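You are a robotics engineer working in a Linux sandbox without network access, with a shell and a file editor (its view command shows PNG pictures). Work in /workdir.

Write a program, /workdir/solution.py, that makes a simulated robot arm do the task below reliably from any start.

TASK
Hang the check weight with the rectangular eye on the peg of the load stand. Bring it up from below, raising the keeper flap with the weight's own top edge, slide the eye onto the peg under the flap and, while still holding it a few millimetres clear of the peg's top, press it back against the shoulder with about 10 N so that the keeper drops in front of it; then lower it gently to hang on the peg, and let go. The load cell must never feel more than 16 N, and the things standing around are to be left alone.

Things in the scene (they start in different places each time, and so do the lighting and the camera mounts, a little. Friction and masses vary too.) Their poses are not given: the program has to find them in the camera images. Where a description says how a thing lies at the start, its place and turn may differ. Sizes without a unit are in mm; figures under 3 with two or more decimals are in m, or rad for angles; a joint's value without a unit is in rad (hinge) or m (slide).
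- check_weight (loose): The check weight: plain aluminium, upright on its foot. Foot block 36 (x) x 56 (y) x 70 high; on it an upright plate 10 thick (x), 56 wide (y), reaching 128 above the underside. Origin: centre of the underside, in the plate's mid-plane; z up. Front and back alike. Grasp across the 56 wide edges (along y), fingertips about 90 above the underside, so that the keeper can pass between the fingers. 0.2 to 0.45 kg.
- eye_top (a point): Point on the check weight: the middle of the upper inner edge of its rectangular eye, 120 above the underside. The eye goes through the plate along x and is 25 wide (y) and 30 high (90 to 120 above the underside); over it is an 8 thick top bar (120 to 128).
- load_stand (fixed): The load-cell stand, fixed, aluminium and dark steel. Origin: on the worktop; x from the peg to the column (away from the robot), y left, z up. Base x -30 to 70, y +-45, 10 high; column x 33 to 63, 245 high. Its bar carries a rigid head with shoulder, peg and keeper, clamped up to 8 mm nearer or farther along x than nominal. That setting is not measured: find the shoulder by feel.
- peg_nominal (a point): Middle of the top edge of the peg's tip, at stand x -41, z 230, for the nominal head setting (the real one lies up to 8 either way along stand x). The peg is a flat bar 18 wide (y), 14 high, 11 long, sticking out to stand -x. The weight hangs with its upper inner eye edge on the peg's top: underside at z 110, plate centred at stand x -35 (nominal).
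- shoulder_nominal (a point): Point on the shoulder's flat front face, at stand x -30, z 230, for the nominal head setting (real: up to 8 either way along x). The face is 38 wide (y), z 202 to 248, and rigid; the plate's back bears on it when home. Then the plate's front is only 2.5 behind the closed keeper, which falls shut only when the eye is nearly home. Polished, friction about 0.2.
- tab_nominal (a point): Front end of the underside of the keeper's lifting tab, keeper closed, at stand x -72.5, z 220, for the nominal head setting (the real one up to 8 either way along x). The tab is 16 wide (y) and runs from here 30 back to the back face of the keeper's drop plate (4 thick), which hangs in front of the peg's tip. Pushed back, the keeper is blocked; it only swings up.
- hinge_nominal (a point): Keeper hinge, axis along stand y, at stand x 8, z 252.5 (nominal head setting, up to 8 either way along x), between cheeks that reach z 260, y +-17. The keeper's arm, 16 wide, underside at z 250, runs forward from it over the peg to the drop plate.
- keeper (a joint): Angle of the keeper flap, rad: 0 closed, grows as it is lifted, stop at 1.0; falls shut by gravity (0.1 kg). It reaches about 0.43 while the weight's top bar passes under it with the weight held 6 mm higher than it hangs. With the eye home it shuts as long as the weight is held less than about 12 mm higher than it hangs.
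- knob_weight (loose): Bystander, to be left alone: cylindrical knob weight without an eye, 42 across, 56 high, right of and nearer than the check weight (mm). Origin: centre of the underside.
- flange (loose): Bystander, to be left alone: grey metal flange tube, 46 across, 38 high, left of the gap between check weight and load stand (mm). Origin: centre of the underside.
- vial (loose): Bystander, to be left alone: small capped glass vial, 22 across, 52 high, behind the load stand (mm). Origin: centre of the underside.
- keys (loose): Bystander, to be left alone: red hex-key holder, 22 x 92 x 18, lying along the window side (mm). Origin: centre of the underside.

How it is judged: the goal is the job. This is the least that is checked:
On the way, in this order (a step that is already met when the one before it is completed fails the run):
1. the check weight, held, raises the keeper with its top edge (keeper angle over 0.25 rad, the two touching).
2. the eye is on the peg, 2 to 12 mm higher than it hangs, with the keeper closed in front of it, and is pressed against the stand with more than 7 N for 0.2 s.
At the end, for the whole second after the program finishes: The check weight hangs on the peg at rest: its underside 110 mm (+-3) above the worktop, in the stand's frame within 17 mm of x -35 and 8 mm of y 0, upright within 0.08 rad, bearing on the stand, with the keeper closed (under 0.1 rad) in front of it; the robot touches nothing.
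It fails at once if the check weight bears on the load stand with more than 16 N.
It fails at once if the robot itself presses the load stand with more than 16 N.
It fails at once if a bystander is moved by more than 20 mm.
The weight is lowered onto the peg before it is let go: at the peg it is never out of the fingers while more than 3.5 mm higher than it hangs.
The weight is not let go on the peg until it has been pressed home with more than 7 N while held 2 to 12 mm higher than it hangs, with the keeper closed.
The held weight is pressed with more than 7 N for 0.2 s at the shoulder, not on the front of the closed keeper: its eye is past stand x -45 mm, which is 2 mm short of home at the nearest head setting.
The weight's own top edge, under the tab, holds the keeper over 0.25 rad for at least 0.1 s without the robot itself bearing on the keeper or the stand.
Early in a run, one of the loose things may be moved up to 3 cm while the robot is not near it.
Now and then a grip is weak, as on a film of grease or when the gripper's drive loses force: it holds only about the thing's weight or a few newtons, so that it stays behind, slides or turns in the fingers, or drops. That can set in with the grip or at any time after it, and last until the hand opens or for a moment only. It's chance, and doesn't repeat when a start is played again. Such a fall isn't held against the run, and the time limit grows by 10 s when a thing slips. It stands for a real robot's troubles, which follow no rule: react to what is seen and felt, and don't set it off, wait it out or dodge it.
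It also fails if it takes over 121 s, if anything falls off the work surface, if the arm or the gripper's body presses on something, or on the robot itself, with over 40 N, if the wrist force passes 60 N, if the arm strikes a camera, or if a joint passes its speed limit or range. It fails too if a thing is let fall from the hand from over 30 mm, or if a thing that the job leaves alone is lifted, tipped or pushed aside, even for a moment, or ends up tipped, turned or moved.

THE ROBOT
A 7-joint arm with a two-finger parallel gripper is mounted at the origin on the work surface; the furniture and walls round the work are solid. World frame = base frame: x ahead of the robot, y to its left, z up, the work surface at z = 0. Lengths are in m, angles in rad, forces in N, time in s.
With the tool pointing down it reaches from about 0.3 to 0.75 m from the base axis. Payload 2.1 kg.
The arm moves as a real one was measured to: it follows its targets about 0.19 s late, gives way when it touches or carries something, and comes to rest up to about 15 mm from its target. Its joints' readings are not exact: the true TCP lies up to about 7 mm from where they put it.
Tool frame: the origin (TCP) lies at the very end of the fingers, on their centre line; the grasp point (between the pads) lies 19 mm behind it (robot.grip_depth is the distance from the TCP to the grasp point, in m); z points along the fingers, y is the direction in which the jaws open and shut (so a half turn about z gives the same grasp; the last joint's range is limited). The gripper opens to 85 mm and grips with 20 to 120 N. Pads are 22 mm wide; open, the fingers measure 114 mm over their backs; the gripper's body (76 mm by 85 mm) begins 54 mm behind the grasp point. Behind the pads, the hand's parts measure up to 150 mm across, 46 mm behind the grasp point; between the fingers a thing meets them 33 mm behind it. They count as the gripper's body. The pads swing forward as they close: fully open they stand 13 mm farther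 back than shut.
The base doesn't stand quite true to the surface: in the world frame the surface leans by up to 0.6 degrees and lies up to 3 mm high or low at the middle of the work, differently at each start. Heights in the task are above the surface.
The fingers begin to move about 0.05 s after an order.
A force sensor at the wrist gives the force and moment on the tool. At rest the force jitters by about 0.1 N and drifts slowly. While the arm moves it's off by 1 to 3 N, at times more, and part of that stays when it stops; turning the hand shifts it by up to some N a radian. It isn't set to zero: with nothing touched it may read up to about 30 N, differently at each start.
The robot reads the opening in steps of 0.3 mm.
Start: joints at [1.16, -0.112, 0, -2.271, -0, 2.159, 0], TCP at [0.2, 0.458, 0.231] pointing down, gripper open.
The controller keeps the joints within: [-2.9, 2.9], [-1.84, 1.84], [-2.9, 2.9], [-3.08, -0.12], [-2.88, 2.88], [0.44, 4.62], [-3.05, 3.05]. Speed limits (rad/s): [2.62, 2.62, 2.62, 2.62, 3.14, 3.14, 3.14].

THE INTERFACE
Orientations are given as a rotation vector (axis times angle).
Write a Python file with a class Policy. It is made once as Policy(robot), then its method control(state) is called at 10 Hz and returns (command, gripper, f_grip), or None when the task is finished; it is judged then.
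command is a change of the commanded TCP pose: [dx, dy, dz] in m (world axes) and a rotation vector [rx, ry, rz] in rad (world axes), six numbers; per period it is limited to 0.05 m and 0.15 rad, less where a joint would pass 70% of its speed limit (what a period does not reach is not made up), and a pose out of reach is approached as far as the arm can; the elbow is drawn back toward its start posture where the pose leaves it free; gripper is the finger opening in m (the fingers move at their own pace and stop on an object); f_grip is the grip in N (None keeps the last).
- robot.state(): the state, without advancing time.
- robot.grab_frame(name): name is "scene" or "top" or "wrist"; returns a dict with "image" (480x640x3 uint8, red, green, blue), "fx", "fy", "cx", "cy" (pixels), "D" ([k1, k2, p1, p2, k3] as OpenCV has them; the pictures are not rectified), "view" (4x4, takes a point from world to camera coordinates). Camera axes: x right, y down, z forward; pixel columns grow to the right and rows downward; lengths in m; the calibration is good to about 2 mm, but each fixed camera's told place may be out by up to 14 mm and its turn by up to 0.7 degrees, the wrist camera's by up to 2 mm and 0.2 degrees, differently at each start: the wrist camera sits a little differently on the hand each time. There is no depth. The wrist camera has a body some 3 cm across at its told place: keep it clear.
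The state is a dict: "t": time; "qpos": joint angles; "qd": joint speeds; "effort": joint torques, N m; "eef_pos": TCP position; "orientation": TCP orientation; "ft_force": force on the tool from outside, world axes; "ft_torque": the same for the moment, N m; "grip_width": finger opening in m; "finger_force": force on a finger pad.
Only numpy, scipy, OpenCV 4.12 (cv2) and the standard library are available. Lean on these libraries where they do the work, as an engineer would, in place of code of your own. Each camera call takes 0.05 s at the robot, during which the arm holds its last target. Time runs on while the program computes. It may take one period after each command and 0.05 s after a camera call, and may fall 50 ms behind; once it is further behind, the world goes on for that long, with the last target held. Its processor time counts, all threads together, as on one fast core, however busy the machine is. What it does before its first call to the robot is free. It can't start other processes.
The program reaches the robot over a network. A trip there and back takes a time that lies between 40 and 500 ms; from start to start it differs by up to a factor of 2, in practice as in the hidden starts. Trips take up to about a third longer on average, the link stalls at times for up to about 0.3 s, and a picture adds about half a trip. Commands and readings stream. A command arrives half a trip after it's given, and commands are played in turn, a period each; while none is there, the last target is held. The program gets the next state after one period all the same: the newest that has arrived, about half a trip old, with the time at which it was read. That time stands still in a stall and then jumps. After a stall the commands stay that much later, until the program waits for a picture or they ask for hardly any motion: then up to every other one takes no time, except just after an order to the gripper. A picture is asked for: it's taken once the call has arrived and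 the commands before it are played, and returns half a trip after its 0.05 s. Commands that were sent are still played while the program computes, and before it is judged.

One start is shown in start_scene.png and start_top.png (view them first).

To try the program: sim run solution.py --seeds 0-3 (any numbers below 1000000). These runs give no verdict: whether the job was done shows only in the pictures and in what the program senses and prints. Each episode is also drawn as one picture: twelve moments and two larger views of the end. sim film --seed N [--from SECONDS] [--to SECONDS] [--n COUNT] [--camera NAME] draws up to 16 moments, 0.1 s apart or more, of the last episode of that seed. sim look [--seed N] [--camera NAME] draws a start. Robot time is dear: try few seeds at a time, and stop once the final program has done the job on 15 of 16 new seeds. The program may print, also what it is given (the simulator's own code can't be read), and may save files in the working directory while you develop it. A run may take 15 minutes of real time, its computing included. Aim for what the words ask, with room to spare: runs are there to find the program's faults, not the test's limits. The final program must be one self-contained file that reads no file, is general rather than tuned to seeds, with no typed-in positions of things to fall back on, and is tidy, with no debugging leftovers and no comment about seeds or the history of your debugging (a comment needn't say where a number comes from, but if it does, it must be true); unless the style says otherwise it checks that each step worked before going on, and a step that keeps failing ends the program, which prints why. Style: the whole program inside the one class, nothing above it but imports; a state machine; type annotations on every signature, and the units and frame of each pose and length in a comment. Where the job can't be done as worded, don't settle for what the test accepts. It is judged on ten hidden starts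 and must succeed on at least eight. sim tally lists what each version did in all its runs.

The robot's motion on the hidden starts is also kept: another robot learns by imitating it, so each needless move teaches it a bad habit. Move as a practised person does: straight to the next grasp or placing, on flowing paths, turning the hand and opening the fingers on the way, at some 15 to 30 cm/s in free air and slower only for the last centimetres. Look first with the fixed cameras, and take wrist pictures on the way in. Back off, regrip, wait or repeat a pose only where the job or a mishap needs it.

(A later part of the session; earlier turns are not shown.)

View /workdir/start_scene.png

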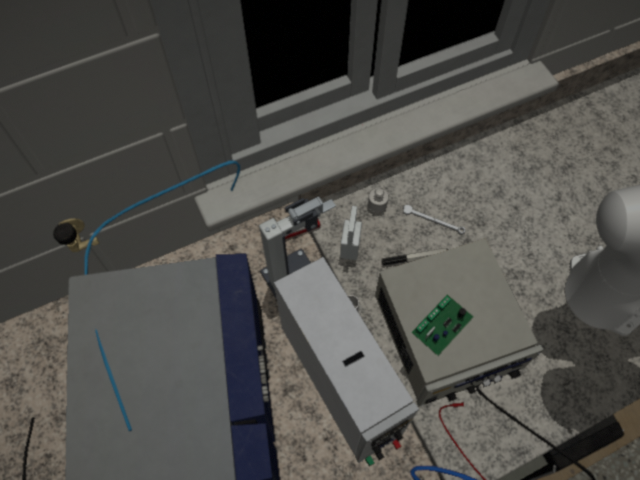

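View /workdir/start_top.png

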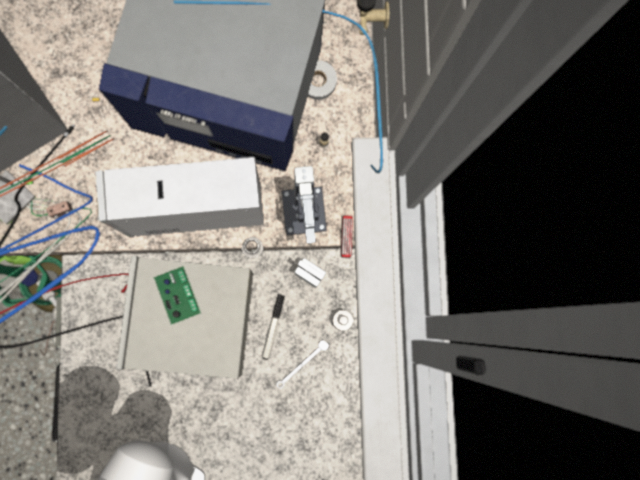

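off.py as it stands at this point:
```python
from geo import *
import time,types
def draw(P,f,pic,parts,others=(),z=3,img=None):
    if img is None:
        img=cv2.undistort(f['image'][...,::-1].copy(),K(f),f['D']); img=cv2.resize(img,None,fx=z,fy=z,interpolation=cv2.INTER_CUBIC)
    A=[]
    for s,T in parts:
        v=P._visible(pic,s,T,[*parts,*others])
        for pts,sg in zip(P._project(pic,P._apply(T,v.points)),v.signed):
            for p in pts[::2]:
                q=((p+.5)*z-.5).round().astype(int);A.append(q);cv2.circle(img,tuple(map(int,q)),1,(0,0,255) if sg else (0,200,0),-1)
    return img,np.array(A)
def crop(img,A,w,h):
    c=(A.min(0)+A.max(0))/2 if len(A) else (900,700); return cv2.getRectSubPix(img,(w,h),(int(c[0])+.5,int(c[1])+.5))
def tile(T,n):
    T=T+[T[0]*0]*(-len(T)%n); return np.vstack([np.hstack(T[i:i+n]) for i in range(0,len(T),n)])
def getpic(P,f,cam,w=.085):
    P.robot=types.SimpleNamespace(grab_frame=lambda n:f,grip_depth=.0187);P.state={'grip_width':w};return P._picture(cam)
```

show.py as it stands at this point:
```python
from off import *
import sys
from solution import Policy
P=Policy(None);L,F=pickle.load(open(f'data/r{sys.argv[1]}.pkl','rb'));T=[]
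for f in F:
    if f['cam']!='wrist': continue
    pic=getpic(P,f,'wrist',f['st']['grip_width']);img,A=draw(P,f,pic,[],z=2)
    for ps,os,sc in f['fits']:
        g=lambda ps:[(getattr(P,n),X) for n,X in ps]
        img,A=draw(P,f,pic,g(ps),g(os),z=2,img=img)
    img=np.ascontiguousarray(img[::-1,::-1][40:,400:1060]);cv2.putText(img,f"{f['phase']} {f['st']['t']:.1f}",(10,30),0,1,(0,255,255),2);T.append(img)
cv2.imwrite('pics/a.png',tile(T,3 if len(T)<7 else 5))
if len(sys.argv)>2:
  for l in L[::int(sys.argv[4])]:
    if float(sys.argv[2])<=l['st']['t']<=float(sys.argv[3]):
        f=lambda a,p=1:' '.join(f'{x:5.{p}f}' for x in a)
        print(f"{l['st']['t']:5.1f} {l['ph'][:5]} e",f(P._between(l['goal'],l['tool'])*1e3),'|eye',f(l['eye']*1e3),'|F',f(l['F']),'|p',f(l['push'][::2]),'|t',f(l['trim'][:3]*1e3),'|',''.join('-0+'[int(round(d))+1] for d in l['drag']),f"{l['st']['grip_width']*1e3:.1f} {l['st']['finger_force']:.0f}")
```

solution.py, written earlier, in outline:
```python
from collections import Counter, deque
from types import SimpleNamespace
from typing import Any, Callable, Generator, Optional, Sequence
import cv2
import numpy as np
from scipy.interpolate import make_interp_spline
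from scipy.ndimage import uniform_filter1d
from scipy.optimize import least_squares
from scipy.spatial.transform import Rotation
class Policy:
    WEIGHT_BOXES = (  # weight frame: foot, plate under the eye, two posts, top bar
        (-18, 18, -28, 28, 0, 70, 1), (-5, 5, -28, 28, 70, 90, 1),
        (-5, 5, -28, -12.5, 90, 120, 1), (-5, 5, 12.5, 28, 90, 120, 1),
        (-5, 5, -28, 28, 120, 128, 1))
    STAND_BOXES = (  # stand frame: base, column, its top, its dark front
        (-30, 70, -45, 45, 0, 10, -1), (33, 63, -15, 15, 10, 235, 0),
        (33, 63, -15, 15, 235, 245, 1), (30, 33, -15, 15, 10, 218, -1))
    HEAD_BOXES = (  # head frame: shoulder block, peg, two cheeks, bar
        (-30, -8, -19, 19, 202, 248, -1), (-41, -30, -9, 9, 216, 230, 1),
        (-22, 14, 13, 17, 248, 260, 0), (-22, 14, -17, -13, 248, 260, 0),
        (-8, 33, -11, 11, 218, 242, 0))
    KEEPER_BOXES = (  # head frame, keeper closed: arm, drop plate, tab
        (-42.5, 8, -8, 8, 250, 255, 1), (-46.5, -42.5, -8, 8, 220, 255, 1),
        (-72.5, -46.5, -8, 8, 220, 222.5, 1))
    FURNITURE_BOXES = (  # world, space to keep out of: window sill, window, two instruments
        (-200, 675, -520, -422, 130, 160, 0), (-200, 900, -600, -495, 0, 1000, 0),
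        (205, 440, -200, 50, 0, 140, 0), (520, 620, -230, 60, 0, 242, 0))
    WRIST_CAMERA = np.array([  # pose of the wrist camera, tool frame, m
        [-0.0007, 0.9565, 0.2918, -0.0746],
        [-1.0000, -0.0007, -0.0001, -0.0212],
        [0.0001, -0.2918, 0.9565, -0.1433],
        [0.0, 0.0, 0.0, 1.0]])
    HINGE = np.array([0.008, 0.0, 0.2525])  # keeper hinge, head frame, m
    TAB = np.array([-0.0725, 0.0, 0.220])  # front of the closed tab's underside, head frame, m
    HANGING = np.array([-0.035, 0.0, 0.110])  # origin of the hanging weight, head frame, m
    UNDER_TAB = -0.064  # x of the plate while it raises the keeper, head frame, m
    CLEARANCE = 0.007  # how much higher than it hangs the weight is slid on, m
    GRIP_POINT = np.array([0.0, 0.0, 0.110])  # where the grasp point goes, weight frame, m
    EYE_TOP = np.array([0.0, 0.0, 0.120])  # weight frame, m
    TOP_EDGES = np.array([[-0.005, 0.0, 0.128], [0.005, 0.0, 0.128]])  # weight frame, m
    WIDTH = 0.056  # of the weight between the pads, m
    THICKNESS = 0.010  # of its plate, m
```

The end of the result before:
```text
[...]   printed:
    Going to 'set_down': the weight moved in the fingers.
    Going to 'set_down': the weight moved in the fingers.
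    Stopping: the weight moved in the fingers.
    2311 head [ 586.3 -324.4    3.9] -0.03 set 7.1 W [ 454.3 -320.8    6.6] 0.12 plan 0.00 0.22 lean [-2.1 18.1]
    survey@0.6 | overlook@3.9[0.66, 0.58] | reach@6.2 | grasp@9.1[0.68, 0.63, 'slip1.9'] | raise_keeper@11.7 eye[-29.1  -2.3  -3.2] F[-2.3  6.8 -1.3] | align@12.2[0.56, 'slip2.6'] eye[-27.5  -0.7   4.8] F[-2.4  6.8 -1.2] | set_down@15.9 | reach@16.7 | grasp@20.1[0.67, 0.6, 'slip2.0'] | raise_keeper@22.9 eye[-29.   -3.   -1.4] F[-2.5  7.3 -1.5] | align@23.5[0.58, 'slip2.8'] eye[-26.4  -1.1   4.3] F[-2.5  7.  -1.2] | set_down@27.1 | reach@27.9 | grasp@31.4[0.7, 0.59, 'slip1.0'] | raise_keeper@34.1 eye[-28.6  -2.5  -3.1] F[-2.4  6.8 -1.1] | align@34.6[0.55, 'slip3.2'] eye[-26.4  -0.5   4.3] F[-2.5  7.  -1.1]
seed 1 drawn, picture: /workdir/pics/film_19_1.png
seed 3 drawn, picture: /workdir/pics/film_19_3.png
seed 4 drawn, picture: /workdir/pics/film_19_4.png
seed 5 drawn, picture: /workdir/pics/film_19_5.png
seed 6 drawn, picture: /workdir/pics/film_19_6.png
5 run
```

```bash
cd /workdir; cat > held.py <<'E'
from off import *
import sys
from solution import Policy
P=Policy(None)
for n in sys.argv[1:]:
  L,F=pickle.load(open(f'data/r{n}.pkl','rb'));print(n)
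  for f in F[1:]:
    tool=np.linalg.inv(f['view'])@np.linalg.inv(P.WRIST_CAMERA)
    for ps,os,sc in f['fits']:
        if ps[0][0]=='weight_solid':
            W=ps[0][1];H=np.linalg.inv(W)@tool
            print(f"{f['phase']:9s}{f['st']['t']:5.1f} eye",(P._apply(W,P.EYE_TOP)*1e3).round(1),'lean',(W[:2,2]*1e3).round(),'tcp in W',(H[:3,3]*1e3).round(1),R.from_matrix(H[:3,:3]).as_euler('ZYX').round(3),round(sc,2))
        elif ps[0][0]=='head_solid': print('      head change',(np.linalg.inv(f['head'])@ps[0][1])[:3,3].round(4)*1e3,round(sc,2))
E
python3 held.py 2311 5121 5993 2822;python3 show.py 5121 12 24.5 3; cp pics/a.png pics/b.png; python3 show.py 2311 8 12.5 2
```

View /workdir/pics/b.png

View /workdir/pics/a.png

```text
2311
overlook   3.9 eye [ 458.9 -326.7  120. ] lean [-2. 12.] tcp in W [-64.4  37.2 356.6] [-0.076 -0.157 -3.127] 0.58
grasp      6.2 eye [ 455.  -320.8  126.5] lean [-13.   9.] tcp in W [ -6.6  -4.2 136.1] [-0.024 -0.205  3.14 ] 0.68
grasp      8.6 eye [ 455.6 -321.   126.2] lean [-17.   9.] tcp in W [ 5.3 -0.4 93.1] [ 0.002 -0.224 -3.139] 0.63
align     11.7 eye [ 523.6 -319.1  236.7] lean [ 7. 17.] tcp in W [ 3.9 -0.  95. ] [ 0.002 -0.234 -3.138] 0.56
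grasp     16.7 eye [ 452.8 -320.7  125.6] lean [-5.  9.] tcp in W [  2.9  -2.8 144.4] [ 0.012 -0.252  3.138] 0.67
grasp     19.6 eye [ 453.4 -320.1  126.3] lean [-20.   8.] tcp in W [ 5.5 -0.8 91.1] [ 0.001 -0.208  3.14 ] 0.6
align     22.9 eye [ 524.3 -319.3  238.2] lean [ 8. 15.] tcp in W [ 4.  -0.3 93.2] [ 0.002 -0.218  3.138] 0.58
grasp     27.9 eye [ 452.3 -319.2  125.9] lean [ 2. 11.] tcp in W [  1.5  -2.9 143.4] [ 0.006 -0.256 -3.141] 0.7
grasp     30.8 eye [ 453.4 -319.4  126.6] lean [-7. 12.] tcp in W [ 4.3 -0.9 91.7] [ 0.003 -0.214  3.139] 0.59
align     34.1 eye [ 524.6 -319.   236.2] lean [11. 12.] tcp in W [ 2.4 -0.3 94. ] [ 0.004 -0.227  3.136] 0.55
5121
overlook   4.2 eye [ 424.1 -298.   120. ] lean [-11.  18.] tcp in W [  3.7 -52.1 354.9] [ 0.373 -0.148 -3.117] 0.36
grasp      6.4 eye [ 427.9 -290.7  120.3] lean [-16.  11.] tcp in W [-15.   -5.7 149.4] [-0.019 -0.221  3.137] 0.51
grasp      8.8 eye [ 428.1 -290.4  120.9] lean [-28.   8.] tcp in W [ 5.6 -0.2 91. ] [-0.    -0.211  3.134] 0.45
align     12.4 eye [ 536.2 -363.2  232.7] lean [-8. 11.] tcp in W [ 5.6 -0.3 91.2] [-0.002 -0.21   3.131] 0.35
      head change [-3.   2.7  1. ] 0.28
press     19.4 eye [ 559.3 -358.8  234.4] lean [-8. 15.] tcp in W [ 5.6 -0.2 91.1] [-0.001 -0.207  3.128] 0.43
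      head change [-1.9  0.   7.2] 0.4
press     20.8 eye [ 560.2 -358.7  240.3] lean [ 5. 19.] tcp in W [ 4.8 -0.1 92.2] [-0.001 -0.212  3.129] 0.39
      head change [ 1.4 -0.7 -3.2] 0.4
release   25.8 eye [ 557.5 -359.6  232.9] lean [ 1. 16.] tcp in W [ -6.    2.6 173.8] [ 0.014 -0.226  3.129] 0.39
5993
overlook   3.8 eye [ 434.1 -381.6  119.9] lean [ 6. 16.] tcp in W [ 68.8 134.8 359.5] [-0.849 -0.168 -3.126] 0.54
grasp      6.1 eye [ 430.4 -373.6  120.3] lean [ 9. 15.] tcp in W [ -3.8  18.4 146.3] [-1.61  -0.494 -3.123] 0.58
grasp      8.8 eye [ 429.  -375.7  120.8] lean [ 6. 10.] tcp in W [  1.6 -12.2  93.6] [-1.568 -0.503  3.136] 0.45
grasp     13.7 eye [ 399.  -325.2  122.6] lean [ 5. 10.] tcp in W [  0.3 -12.9 136.6] [-0.056 -0.231  3.129] 0.49
grasp     16.9 eye [ 400.3 -326.6  124.7] lean [-6. -5.] tcp in W [ 4.4  0.4 90.2] [ 0.004 -0.203  3.137] 0.41
align     20.4 eye [ 525.3 -298.9  227.5] lean [ 3. 16.] tcp in W [ 4.3  0.6 94.8] [-0.001 -0.203  3.138] 0.49
grasp     25.7 eye [ 400.8 -325.2  122.7] lean [1. 5.] tcp in W [ -6.2  -5.  144.9] [-0.001 -0.239  3.135] 0.51
grasp     28.8 eye [ 402.4 -326.8  124.5] lean [-6. -6.] tcp in W [ 4.3  0.3 90.3] [ 0.006 -0.205  3.138] 0.4
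align     32.3 eye [ 528.9 -298.9  231.5] lean [16. 13.] tcp in W [ 2.7  1.2 92.6] [ 0.005 -0.219  3.132] 0.49
grasp     37.7 eye [ 402.8 -325.3  123. ] lean [6. 5.] tcp in W [ -5.8  -4.9 143.8] [ 0.024 -0.25   3.125] 0.53
grasp     40.8 eye [ 407.  -324.8  121.5] lean [14.  6.] tcp in W [ 1.5  1.3 93.8] [ 0.002 -0.226  3.134] 0.46
align     44.4 eye [ 528.3 -298.5  231.5] lean [24.  9.] tcp in W [ 0.7  1.5 94.8] [ 0.006 -0.246  3.125] 0.43
      head change [-2.7  3.5 -0.6] 0.22
press     49.4 eye [ 545.6 -289.7  235. ] lean [-7. 12.] tcp in W [ 2.2  1.3 93.2] [ 0.006 -0.234  3.124] 0.51
      head change [-5.2  0.7  8.2] 0.32
press     51.8 eye [ 547.5 -288.9  238.1] lean [ 8. 19.] tcp in W [ 0.6  1.6 95.5] [ 0.003 -0.238  3.13 ] 0.47
      head change [ 2.2 -0.7 -3.6] 0.43
release   56.5 eye [ 543.  -291.4  233.5] lean [16.  9.] tcp in W [-10.3   5.  171.8] [ 0.027 -0.256  3.114] 0.49
2822
overlook   3.9 eye [ 340.1 -360.7  119.9] lean [1. 6.] tcp in W [-20.4 110.  356. ] [ 0.777 -0.157 -3.134] 0.58
grasp      6.1 eye [ 313.5 -339.6  120.4] lean [-9.  7.] tcp in W [  8.2   2.  148.6] [-0.025 -0.354  3.142] 0.65
grasp      7.1 eye [ 313.5 -340.   120.1] lean [-5. 10.] tcp in W [  2.7   1.6 140.7] [ 0.002 -0.246 -3.14 ] 0.68
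grasp      9.7 eye [ 313.3 -340.1  119.4] lean [-12.   9.] tcp in W [ 5.7 -0.5 91.9] [ 0.    -0.217  3.136] 0.7
align     13.6 eye [ 525.5 -290.3  233.3] lean [1. 1.] tcp in W [ 4.9 -0.3 92.9] [-0.001 -0.223  3.131] 0.52
      head change [2.3 1.3 1.4] 0.47
press     20.5 eye [ 553.2 -290.   236.4] lean [-0. 12.] tcp in W [ 4.6 -0.3 93.5] [-0.005 -0.224  3.13 ] 0.5
      head change [-3.4  0.1 -1.3] 0.54
release   25.3 eye [ 551.1 -290.2  230.3] lean [-8.  5.] tcp in W [ -2.5   4.1 172.5] [ 0.001 -0.23   3.13 ] 0.63
 12.1 raise e   0.9  -4.4 -22.4   3.4  -6.7   6.7 |eye -28.9  -4.8 -18.3 |F   3.5  -1.4  -2.8 |p   0.0   3.2 |t   0.7  -2.5   3.8 | 0-++--+ 55.3 48
 12.3 raise e   1.4  -3.3 -13.7   3.4  -4.0   5.6 |eye -28.0  -3.2  -6.8 |F   3.4  -1.2  -3.5 |p   0.0   3.2 |t  -0.3  -2.1   3.7 | --+0--+ 55.3 48
 13.2 align e  -2.3  -2.3  -0.8   3.3  -3.6   4.3 |eye -25.2  -3.5   5.6 |F  -0.1   0.0   0.0 |p   0.0   3.2 |t  -0.1  -1.5   5.8 | +0++--+ 55.3 48
 13.5 align e  -6.1  -3.4  -0.7   4.5  -3.2   4.8 |eye -25.3  -3.2   6.2 |F   0.2  -0.3   0.0 |p   0.0   3.2 |t  -0.3  -1.4   4.6 | ++++--+ 55.3 48
 13.8 align e  -5.6   0.7   0.2   2.6   2.3   4.1 |eye -22.6   0.8   7.2 |F  -0.1  -0.4   0.4 |p   0.0   3.2 |t   0.1  -1.9   5.0 | -+++--+ 55.3 48
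 14.0 align e  -3.8   2.9   0.1   2.4   2.3   3.2 |eye -18.9   3.0   7.2 |F   0.2   0.2   0.4 |p   0.0   3.2 |t   0.3  -3.6   5.0 | -+++--+ 55.3 48
 14.3 align e  -3.0   1.6  -0.1   2.2   1.2   1.5 |eye -17.4   1.6   7.0 |F   0.4  -0.0   0.0 |p   0.0   3.2 |t   0.0  -3.8   4.8 | -+++--+ 55.3 48
 14.7 press e  -5.0  -0.0   0.1   2.1   0.9   0.7 |eye -15.5   0.2   7.1 |F   0.1  -0.0   0.1 |p   0.0   3.2 |t   0.2  -3.6   4.9 | -+++--+ 55.3 48
 14.9 press e  -9.0  -0.7  -0.1   1.6   0.8   0.2 |eye -14.7  -0.3   7.0 |F   0.0   0.1   0.1 |p   0.0   3.2 |t   0.2  -3.6   4.9 | -+++--+ 55.3 48
 15.2 press e  -9.3  -0.3   0.8   0.5  -1.6   0.3 |eye -10.2   0.2   7.8 |F   1.0  -0.2   0.5 |p   0.0   3.2 |t   0.1  -3.6   4.6 | -+++--+ 55.3 48
 15.6 press e  -3.6   0.1   1.9  -0.6  -4.5   0.8 |eye  -3.7   0.3   8.9 |F   0.8  -0.1   0.8 |p   0.8   3.2 |t   0.2  -3.8   3.7 | -+++--+ 55.3 48
 15.8 press e  -2.4  -0.6   1.4  -0.2   0.5   0.3 |eye  -2.4  -0.5   8.4 |F  -0.8  -0.0   1.1 |p   3.2   3.2 |t   0.2  -3.5   3.3 | -+++--+ 55.3 48
 16.1 press e  -2.4  -0.9   0.4  -0.4   4.2   1.0 |eye  -2.3  -0.7   7.5 |F  -2.1  -0.1   1.4 |p   5.6   3.2 |t   0.2  -3.1   3.4 | -++0-0+ 55.3 48
 16.5 press e  -2.3  -0.7   0.2  -1.7   5.6   2.0 |eye  -2.2  -0.6   7.2 |F  -3.5  -0.8   1.5 |p   7.6   3.2 |t   0.2  -3.0   3.2 | -0+-0++ 55.3 49
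 16.8 press e  -2.2  -0.6   0.2  -1.4   5.3   2.2 |eye  -2.1  -0.4   7.2 |F  -4.9  -1.1   1.0 |p   8.8   3.2 |t   0.1  -2.8   3.1 | -0+-0++ 55.3 49
 17.1 press e  -2.1  -0.3  -1.1  -2.5   2.7   1.9 |eye  -2.0  -0.2   5.9 |F  -7.0   0.1   2.4 |p   8.9   3.2 |t   0.1  -2.7   3.7 | -0+-0++ 55.3 49
 17.4 press e  -2.0  -0.3  -1.6  -2.6   1.5   1.7 |eye  -2.0  -0.1   5.4 |F  -7.6   0.3   2.7 |p  10.0   3.2 |t   0.1  -2.7   4.5 | --+-0++ 55.3 49
 17.7 press e  -2.0  -0.2  -1.6  -2.4   1.2   1.7 |eye  -1.9  -0.1   5.4 |F  -7.7  -0.0   2.1 |p  11.0   3.2 |t   0.1  -2.6   4.9 | --+-+0+ 55.3 49
 17.9 press e  -1.9  -0.2  -1.5  -2.3   1.1   1.7 |eye  -1.9  -0.0   5.5 |F  -7.7  -0.4   1.3 |p  11.5   3.2 |t   0.1  -2.6   5.6 | --+0+-+ 55.3 49
 18.2 press e  -1.9  -0.2  -1.5  -1.9   0.9   1.7 |eye  -1.9  -0.0   5.5 |F  -7.6  -0.7   0.7 |p  12.3   3.2 |t   0.1  -2.6   6.2 | --+0+-+ 55.3 49
 18.6 press e  -1.9  -0.2  -1.5  -1.5   0.6   1.3 |eye  -1.9  -0.0   5.5 |F  -7.6  -0.7   0.3 |p  13.4   3.3 |t   0.1  -2.5   6.7 | --+0+-+ 55.3 49
 18.9 press e  -1.9  -0.2  -1.5  -1.3   0.5   1.0 |eye  -1.9  -0.0   5.5 |F  -8.1  -1.0  -0.0 |p  13.8   3.3 |t   0.1  -2.5   7.3 | --+0+-+ 55.3 49
 19.2 press e  -1.8  -0.1  -1.4  -1.3   0.4   0.9 |eye  -1.8   0.0   5.6 |F  -8.7  -1.1  -0.6 |p  14.0   3.3 |t   0.1  -2.5   7.8 | --+0+-+ 55.3 49
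 19.4 press e  -1.8  -0.1  -1.4  -1.2   0.3   0.9 |eye  -0.0  -0.2  -1.6 |F  -9.1  -1.0  -0.7 |p  14.3   3.3 |t   0.1  -2.5   8.3 | --+++-+ 55.3 49
 20.2 press e  -0.8  -0.0  -5.0   1.2  -0.7   1.4 |eye   0.0  -0.0  -1.3 |F  -9.6  -0.6  -1.0 |p  14.3   3.3 |t   0.1  -2.6   8.6 | --0+--+ 55.3 48
 20.5 press e   0.1   0.1  -8.0   3.4  -1.3   1.7 |eye   0.0   0.1  -1.0 |F  -9.8  -0.4  -1.0 |p  14.3   3.3 |t   0.1  -2.7   8.9 | 0-0+--+ 55.3 48
 20.8 press e  -0.1   0.2  -5.5   3.0   4.9   3.5 |eye  -0.4   0.8   3.7 |F -10.2  -0.2  -1.1 |p  14.4   3.3 |t   0.1  -2.8  10.6 | --++-0+ 55.3 48
 21.6 lower e  -0.1  -0.1  -1.4  -0.8   5.5   3.6 |eye  -0.4   0.4   7.7 |F -11.0   0.1  -0.9 |p   5.7   3.2 |t   0.1  -2.6  10.5 | --+000+ 55.3 48
 21.9 lower e  -0.2  -0.3  -0.5  -1.1   5.1   3.3 |eye  -0.4   0.3   8.1 |F -10.0   0.6  -1.0 |p  -0.0   3.2 |t   0.1  -2.5  10.4 | --+-0++ 55.3 48
 22.2 lower e  -0.6  -1.8   7.0  -3.8   0.5  -1.6 |eye  -1.0  -1.2  11.9 |F  -1.4   0.0  -0.3 |p  -0.0   3.2 |t   0.1  -1.6   9.4 | -++-++0 55.3 48
 22.5 lower e  -1.1  -2.0  10.7  -5.6  -4.4  -6.4 |eye  -1.6  -1.4  12.2 |F   0.9  -0.3   0.3 |p  -0.0   3.2 |t   0.0  -0.8   7.6 | -++-++- 55.3 48
 22.8 lower e  -2.3  -1.3   7.6  -2.1  -6.0 -11.0 |eye  -2.9  -0.6   8.7 |F   0.5  -0.2   1.1 |p  -0.0   2.2 |t   0.0  -0.6   8.7 | -++0+0- 55.3 48
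 23.1 lower e  -2.4   0.1   4.1  -0.8  -6.1 -10.9 |eye  -3.0   0.8   5.2 |F   0.8  -0.0   0.9 |p  -0.0   0.7 |t   0.0  -0.8   8.5 | -+++0-- 55.3 48
 23.4 lower e  -2.5   0.5   2.8   0.5  -4.6 -10.5 |eye  -2.9   1.2   3.9 |F   1.1  -0.1   0.9 |p   0.0  -0.8 |t   0.0  -1.1   8.1 | -+++--- 55.3 48
 23.7 lower e  -2.5   1.1   0.4   4.4   0.4  -8.6 |eye  -2.8   1.7   1.5 |F   0.7   0.1   1.1 |p   0.0  -2.3 |t   0.1  -1.6   8.6 | -+++--- 55.3 48
 24.0 lower e  -1.9   0.8  -2.1   6.4   3.6  -5.7 |eye  -2.2   1.3  -1.0 |F   0.8   0.2   1.3 |p   0.0  -3.8 |t   0.1  -2.0   8.4 | -++0-0- 55.3 49
 24.3 relea e  -1.7   0.7  -2.2   6.1   3.9  -3.2 |eye  -2.0   1.2  -1.1 |F   0.2   0.2   3.1 |p   0.0   0.0 |t   1.1  -2.1   9.7 | -++0-+- 55.3 49
  8.2 grasp e  -0.3   2.1  -1.2   0.3   2.3   4.4 |eye -65.1   5.3 -253.4 |F  -2.3   7.2   2.0 |p   0.0   0.0 |t   2.2  -3.2   5.6 | -0++-++ 72.0 0
  8.4 grasp e   1.0   1.5  -0.4   1.8  -1.6   3.4 |eye -63.3   4.9 -252.4 |F  -2.4   7.4   1.9 |p   0.0   0.0 |t   1.3  -3.5   5.3 | --++-++ 72.0 0
  8.6 grasp e   2.0   0.8   0.3   3.0  -4.7   3.1 |eye -95.4  -2.0 -108.2 |F  -2.3   7.4   2.1 |p   0.0   0.0 |t   0.4  -3.5   4.9 | --+0-++ 59.1 0
  9.2 raise e   1.0  -0.6  -6.8   2.4  -4.3   3.2 |eye -95.7  -3.6 -107.8 |F  -2.4   7.7   2.1 |p   0.0   3.2 |t   0.4  -2.8   4.7 | 0--+--+ 55.3 49
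  9.4 raise e  -0.4   0.1 -27.6   2.0  -1.8  14.3 |eye -95.7  -3.6 -107.8 |F  -2.4   7.6   2.0 |p   0.0   3.2 |t   0.3  -2.7   5.0 | +--+--+ 55.3 49
  9.6 raise e  -5.8   1.7 -55.3   2.8  -3.6  65.0 |eye -96.2  -4.5 -106.3 |F  -2.2   7.5  -0.7 |p   0.0   3.2 |t   0.1  -2.5   5.1 | +--+--+ 55.3 49
  9.8 raise e -18.2   4.3 -64.0   6.8  -7.7 128.5 |eye -95.8  -5.9 -95.6 |F  -2.2   7.3  -0.6 |p   0.0   3.2 |t   0.1  -2.1   5.1 | +--+--+ 55.3 49
 10.0 raise e -28.9   4.2 -41.8   9.1 -11.0 131.8 |eye -91.4  -7.5 -69.7 |F  -2.7   7.2  -0.9 |p   0.0   3.2 |t  -0.2  -1.8   5.1 | 0+++--+ 55.3 49
 10.2 raise e -33.9   1.1 -13.1   6.3 -11.8  79.1 |eye -84.4  -9.5 -41.1 |F  -2.7   7.1  -0.1 |p   0.0   3.2 |t  -0.4  -1.6   5.1 | -+++--+ 55.3 49
 10.4 raise e -31.5  -0.5   4.6   3.2 -11.5  26.0 |eye -70.9  -9.5 -22.8 |F  -2.8   7.0   0.0 |p   0.0   3.2 |t  -0.0  -2.0   4.1 | -+++--+ 55.3 49
 10.6 raise e -26.1  -0.6   1.0   4.2  -7.9   8.7 |eye -59.3  -7.8 -22.2 |F  -2.3   6.5  -0.2 |p   0.0   3.2 |t   0.2  -2.6   2.7 | -+++--+ 55.3 49
 10.8 raise e -16.2  -2.2  -8.9   3.7  -3.5   3.0 |eye -47.8  -7.3 -24.8 |F  -2.3   6.7  -1.0 |p   0.0   3.2 |t   0.1  -2.9   2.3 | --++--+ 55.3 49
 11.0 raise e  -6.4  -3.4 -16.7   3.0  -1.5   0.7 |eye -37.1  -6.4 -24.8 |F  -2.2   7.2  -0.4 |p   0.0   3.2 |t   0.1  -2.9   2.4 | --++--+ 55.3 49
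 11.2 raise e  -2.1  -4.6 -20.3   1.6  -2.6  -0.2 |eye -31.9  -5.8 -20.7 |F  -1.6   6.8  -0.5 |p   0.0   3.2 |t   0.0  -2.7   2.8 | --++--+ 55.3 49
 11.4 raise e  -0.6  -5.1 -19.4   1.1  -2.5  -0.4 |eye -29.7  -5.1 -14.1 |F  -2.6   6.9  -1.1 |p   0.0   3.2 |t  -0.5  -2.4   2.7 | --++--+ 55.3 49
 11.6 raise e  -0.4  -3.4 -14.0   2.0  -0.2  -0.2 |eye -29.3  -3.2  -7.1 |F  -2.5   6.7  -1.3 |p   0.0   3.2 |t  -0.8  -2.4   2.6 | --++--+ 55.3 49
 12.2 set_d e   0.0  -0.1   0.9   1.1  -0.2  -0.4 |eye -27.5  -0.7   4.8 |F  -2.7   6.8  -1.2 |p   0.0   3.2 |t  -0.2  -1.9   5.1 | -0+0-+0 55.3 49
 12.4 set_d e   1.1   1.2   6.9   1.0   1.7  -0.6 |eye -27.5  -0.7   4.8 |F  -2.7   6.8  -1.2 |p   0.0   3.2 |t  -0.1  -2.0   4.1 | -++-++- 55.3 49
```

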